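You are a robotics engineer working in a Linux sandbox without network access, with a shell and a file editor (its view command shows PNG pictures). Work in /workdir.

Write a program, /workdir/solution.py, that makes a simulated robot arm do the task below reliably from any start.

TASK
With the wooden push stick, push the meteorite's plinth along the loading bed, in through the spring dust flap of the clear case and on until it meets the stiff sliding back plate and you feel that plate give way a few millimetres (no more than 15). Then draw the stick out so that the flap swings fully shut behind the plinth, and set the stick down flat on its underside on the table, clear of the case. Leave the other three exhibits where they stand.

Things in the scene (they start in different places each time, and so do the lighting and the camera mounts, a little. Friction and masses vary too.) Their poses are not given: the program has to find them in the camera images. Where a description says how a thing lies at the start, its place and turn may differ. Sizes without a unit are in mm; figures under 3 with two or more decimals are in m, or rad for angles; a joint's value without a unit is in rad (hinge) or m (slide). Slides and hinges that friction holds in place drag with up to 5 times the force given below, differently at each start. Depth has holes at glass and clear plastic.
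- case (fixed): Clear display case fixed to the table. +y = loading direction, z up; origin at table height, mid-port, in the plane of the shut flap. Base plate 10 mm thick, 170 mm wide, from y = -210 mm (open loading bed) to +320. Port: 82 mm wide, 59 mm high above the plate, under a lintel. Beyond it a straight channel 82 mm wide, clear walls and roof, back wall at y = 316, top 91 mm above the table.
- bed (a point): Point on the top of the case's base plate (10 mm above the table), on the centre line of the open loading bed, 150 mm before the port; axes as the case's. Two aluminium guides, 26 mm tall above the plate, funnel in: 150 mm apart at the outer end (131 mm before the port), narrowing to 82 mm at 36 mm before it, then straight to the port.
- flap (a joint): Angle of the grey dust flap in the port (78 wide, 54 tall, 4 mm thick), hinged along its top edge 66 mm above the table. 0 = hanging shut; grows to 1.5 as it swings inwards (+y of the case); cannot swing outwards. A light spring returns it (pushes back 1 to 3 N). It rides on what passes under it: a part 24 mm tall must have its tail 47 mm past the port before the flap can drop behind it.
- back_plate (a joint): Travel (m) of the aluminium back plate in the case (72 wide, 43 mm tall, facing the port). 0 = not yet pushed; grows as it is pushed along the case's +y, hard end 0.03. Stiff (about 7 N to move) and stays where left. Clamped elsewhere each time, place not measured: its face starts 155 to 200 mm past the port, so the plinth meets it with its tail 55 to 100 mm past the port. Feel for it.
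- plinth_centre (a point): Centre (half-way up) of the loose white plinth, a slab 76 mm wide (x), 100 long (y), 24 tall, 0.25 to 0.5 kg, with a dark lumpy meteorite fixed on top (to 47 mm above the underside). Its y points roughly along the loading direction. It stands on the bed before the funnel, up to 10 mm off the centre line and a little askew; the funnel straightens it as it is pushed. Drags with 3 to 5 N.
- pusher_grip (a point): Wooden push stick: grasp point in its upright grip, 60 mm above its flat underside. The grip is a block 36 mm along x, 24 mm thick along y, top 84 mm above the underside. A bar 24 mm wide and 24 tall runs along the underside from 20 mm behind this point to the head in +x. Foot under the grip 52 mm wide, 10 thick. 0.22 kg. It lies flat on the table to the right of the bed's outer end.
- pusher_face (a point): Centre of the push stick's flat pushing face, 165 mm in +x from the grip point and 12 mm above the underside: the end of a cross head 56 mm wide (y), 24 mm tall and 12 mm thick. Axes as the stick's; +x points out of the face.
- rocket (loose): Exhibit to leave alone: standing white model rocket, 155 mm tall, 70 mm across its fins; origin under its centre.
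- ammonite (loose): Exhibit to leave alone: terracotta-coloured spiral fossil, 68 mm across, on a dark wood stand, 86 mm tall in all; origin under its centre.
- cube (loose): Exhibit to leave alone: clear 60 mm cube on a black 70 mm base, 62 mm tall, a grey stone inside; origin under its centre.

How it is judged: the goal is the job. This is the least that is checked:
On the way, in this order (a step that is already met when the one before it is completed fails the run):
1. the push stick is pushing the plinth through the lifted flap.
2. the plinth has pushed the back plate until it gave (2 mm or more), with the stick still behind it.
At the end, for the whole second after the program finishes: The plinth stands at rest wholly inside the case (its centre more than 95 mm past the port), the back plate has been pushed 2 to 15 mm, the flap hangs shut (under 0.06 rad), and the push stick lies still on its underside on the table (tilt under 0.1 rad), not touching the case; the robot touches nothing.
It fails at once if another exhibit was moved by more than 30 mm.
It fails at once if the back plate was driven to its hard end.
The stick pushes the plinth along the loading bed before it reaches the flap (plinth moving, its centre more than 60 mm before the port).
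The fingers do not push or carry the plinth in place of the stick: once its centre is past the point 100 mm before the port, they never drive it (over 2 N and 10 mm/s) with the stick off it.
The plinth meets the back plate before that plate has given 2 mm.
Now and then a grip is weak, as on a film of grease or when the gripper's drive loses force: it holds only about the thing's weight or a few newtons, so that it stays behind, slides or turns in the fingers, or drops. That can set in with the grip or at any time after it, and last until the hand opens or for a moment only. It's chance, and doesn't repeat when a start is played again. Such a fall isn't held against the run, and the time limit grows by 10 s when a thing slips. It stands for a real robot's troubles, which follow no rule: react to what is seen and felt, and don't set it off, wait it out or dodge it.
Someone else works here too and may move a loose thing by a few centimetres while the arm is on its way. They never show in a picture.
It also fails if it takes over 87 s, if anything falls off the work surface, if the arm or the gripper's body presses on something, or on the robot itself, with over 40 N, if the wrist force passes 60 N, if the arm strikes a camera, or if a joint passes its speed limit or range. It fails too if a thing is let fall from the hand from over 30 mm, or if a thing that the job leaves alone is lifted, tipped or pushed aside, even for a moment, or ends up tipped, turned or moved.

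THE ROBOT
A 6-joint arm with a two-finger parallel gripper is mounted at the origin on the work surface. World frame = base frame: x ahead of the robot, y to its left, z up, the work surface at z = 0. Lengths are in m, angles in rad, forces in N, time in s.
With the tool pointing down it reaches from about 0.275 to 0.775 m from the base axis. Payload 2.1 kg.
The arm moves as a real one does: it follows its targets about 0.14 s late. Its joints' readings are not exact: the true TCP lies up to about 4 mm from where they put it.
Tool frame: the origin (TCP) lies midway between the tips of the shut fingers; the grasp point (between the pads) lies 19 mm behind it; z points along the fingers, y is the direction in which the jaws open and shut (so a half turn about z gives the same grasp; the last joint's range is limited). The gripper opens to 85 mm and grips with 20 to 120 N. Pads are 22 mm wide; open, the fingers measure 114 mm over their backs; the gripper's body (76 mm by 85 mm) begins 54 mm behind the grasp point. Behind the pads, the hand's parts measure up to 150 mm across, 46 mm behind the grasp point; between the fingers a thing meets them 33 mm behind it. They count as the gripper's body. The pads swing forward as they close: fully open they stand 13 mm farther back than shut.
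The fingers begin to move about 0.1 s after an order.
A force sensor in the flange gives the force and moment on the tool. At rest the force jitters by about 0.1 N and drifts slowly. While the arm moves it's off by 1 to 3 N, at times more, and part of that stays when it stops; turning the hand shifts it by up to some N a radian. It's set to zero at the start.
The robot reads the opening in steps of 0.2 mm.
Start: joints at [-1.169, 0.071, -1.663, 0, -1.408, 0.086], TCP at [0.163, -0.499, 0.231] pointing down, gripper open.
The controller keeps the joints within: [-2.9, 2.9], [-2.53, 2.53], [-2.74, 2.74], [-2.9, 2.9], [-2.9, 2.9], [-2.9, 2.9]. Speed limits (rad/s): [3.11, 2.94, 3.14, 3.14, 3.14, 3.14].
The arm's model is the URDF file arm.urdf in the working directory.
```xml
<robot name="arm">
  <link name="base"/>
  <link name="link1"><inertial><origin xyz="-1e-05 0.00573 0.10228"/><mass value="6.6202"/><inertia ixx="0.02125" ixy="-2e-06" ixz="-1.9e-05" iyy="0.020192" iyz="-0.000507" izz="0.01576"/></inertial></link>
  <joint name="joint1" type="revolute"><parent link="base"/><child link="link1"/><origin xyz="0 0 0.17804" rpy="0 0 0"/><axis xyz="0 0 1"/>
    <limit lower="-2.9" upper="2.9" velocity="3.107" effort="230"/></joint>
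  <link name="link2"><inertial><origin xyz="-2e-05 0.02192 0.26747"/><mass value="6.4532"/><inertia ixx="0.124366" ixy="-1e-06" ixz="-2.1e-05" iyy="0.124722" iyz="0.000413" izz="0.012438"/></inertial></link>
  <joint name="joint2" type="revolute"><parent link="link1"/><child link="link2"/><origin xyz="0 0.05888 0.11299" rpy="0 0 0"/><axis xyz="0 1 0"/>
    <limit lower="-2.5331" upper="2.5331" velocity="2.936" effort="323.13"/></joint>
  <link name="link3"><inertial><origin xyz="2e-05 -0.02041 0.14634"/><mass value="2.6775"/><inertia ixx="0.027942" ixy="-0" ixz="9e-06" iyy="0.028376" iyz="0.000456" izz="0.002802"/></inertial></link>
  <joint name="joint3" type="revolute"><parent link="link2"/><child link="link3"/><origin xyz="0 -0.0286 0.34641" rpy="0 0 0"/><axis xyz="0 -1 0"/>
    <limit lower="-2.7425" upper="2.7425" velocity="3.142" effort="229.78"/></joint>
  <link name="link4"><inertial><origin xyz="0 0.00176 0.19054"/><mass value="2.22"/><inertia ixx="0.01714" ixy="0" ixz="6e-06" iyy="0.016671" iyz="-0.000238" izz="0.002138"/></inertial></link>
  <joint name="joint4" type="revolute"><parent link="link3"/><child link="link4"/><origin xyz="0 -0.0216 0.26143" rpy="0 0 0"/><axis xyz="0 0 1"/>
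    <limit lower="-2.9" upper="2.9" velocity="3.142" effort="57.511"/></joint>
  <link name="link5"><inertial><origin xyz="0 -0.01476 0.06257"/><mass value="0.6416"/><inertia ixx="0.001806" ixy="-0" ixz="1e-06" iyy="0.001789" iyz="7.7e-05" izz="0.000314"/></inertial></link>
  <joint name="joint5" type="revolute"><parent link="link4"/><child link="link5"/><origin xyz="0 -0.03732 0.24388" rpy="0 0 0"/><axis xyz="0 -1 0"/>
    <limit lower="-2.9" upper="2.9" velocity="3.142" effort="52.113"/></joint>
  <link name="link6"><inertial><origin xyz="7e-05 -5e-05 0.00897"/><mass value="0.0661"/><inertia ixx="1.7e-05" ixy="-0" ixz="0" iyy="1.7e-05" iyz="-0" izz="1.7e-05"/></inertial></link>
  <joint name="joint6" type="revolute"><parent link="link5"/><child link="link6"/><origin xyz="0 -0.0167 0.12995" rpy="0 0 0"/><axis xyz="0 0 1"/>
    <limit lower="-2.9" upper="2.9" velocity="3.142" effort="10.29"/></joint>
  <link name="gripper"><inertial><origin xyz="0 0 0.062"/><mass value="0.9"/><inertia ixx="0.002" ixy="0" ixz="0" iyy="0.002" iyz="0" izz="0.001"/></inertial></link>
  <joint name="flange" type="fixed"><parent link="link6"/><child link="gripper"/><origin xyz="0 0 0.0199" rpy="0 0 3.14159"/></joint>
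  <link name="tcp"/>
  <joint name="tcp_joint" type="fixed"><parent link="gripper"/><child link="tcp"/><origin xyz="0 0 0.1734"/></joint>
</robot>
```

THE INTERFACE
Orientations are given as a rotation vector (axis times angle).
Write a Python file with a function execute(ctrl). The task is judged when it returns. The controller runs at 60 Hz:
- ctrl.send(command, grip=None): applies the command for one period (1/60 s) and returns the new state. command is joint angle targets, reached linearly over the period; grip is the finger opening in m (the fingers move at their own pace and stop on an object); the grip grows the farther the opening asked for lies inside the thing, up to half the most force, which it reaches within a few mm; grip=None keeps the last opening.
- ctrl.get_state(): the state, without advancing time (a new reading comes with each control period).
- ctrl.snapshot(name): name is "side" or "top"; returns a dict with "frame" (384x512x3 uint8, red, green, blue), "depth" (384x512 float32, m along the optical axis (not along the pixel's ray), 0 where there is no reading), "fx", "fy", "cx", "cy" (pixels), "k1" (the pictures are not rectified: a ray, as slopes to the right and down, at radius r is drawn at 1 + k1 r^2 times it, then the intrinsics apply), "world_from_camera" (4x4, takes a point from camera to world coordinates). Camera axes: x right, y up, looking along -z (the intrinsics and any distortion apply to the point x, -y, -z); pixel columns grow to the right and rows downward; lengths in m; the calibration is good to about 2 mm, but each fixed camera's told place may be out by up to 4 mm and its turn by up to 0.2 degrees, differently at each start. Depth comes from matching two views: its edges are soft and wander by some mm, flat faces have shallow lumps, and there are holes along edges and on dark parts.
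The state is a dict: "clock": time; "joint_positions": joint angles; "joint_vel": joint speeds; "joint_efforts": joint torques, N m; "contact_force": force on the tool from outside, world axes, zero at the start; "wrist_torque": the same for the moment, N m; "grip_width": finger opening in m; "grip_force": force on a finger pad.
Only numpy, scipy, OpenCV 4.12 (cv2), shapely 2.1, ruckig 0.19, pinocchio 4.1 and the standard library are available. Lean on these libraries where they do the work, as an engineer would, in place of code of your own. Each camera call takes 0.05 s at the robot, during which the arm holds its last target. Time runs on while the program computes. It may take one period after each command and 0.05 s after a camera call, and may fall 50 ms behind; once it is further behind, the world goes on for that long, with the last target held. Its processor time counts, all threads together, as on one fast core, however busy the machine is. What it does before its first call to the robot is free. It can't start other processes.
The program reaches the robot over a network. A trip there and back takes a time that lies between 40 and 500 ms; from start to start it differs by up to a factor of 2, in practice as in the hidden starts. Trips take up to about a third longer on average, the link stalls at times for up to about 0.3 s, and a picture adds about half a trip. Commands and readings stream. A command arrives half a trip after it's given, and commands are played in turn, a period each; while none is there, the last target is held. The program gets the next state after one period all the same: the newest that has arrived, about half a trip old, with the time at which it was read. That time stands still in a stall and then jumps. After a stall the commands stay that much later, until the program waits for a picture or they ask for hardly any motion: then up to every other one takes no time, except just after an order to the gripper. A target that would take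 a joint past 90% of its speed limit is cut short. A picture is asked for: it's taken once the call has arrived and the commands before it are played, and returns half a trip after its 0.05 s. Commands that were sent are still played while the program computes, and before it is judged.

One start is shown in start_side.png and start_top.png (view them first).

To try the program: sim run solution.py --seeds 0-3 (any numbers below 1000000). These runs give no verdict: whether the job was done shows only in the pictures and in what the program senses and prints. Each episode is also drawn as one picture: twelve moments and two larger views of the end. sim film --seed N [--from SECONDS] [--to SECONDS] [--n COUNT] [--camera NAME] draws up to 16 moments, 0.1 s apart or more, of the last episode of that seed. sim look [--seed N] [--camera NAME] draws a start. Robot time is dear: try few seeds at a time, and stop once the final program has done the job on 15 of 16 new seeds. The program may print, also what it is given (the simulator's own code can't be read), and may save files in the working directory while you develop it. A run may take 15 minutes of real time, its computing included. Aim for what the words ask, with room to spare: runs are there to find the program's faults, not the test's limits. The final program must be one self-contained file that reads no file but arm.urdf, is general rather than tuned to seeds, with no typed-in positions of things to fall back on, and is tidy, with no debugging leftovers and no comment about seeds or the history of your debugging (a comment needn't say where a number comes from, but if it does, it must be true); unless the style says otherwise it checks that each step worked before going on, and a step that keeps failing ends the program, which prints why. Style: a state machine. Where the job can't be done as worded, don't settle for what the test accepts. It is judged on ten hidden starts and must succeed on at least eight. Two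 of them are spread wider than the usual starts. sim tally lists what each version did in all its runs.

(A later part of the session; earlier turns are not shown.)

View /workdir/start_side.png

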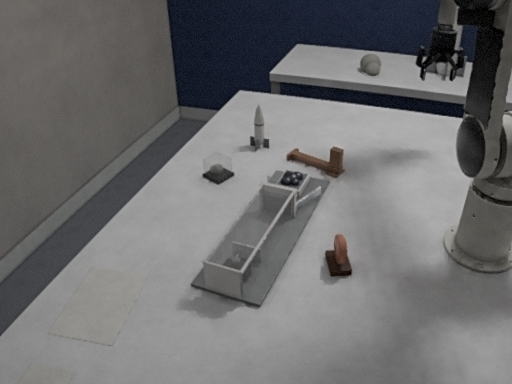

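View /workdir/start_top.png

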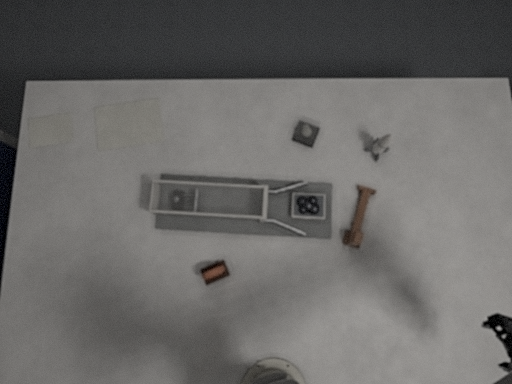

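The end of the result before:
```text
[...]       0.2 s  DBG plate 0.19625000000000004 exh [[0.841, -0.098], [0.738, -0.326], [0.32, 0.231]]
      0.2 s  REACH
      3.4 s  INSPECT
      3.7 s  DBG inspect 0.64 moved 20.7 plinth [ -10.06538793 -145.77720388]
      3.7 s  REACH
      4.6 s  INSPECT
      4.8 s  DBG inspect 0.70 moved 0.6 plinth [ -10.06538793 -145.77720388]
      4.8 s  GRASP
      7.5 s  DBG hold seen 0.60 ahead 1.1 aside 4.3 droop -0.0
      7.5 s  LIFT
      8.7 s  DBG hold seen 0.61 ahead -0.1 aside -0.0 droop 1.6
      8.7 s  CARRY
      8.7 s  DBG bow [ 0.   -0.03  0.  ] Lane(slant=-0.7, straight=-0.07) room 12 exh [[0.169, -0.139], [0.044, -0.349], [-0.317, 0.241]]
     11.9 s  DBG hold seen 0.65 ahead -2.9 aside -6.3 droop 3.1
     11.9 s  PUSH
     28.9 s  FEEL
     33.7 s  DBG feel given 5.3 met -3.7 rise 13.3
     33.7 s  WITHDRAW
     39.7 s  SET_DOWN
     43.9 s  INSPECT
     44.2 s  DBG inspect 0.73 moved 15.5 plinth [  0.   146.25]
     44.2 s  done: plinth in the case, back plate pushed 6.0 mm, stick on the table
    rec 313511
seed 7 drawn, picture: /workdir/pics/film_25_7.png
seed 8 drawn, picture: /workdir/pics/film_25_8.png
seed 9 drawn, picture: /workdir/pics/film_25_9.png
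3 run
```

View /workdir/pics/film_25_8.png

```bash
cd /workdir; sim film --seed 8 --from 11 --to 22 --n 8 --camera top; python3 plot.py 334883 8 48; cat > t9.py <<'E'
import sys,pickle,cv2,numpy as np
t=[]
for k in sys.argv[1:]:
    log,shots=pickle.load(open(f'data/r_{k}.pkl','rb')); S=[s[2]['frame'] for s in shots if s[0]=='side']
    t.append(np.hstack([cv2.resize(cv2.convertScaleAbs(f[...,::-1],alpha=1.3)[50:250,170:370],None,fx=3,fy=3,interpolation=cv2.INTER_CUBIC) for f in (S[0],S[-2],S[-1])]))
cv2.imwrite('m.png',np.vstack(t))
E
python3 t9.py 334883 313511
```

View /workdir/m.png

View /workdir/p.png

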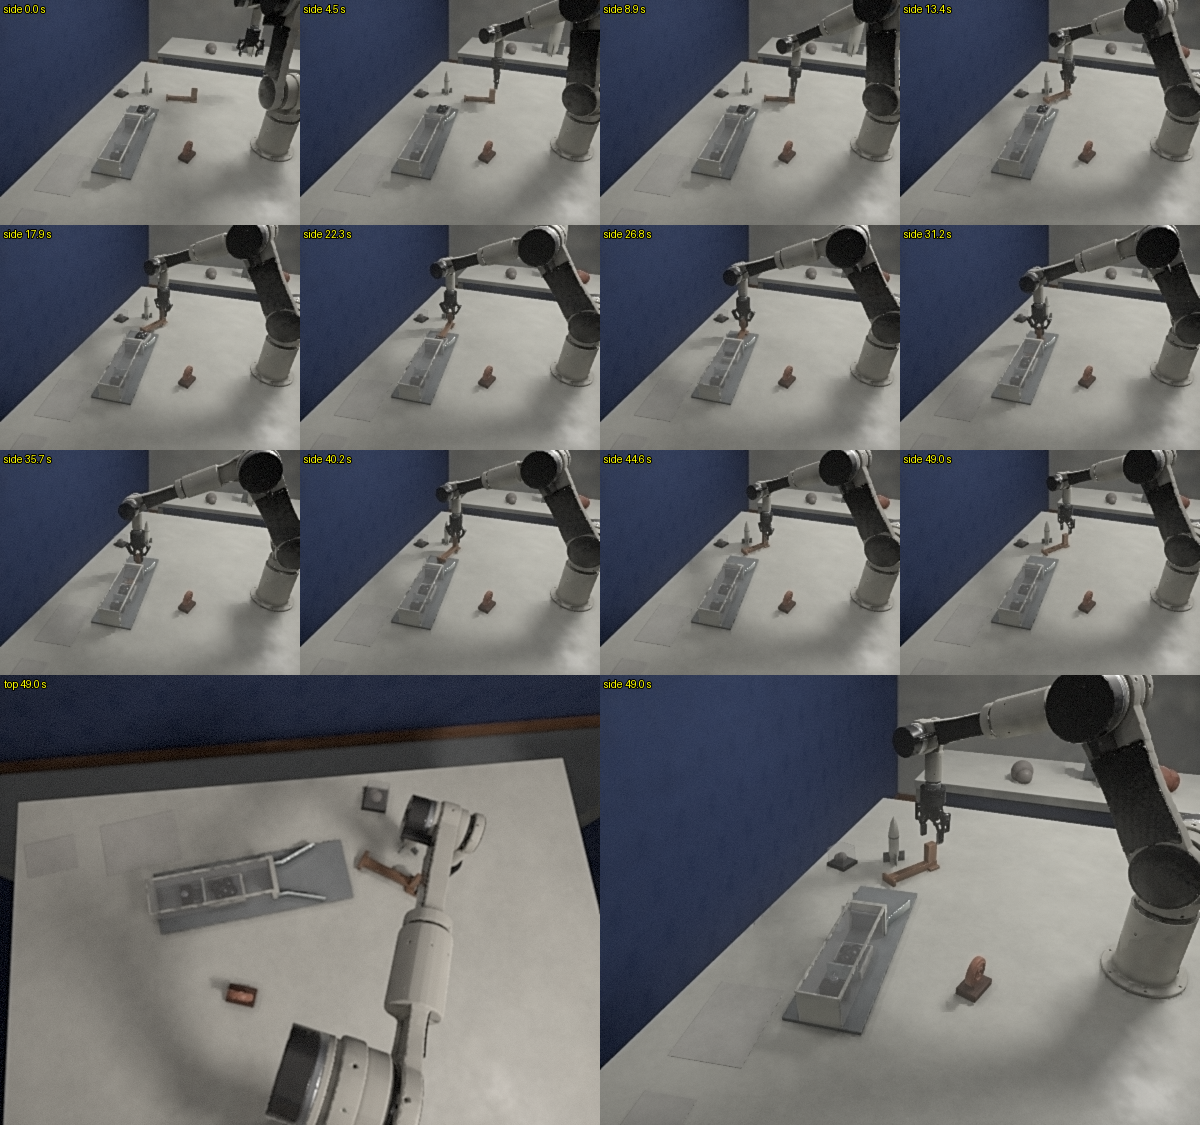

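```text
picture: /workdir/pics/part_0_8.png
```

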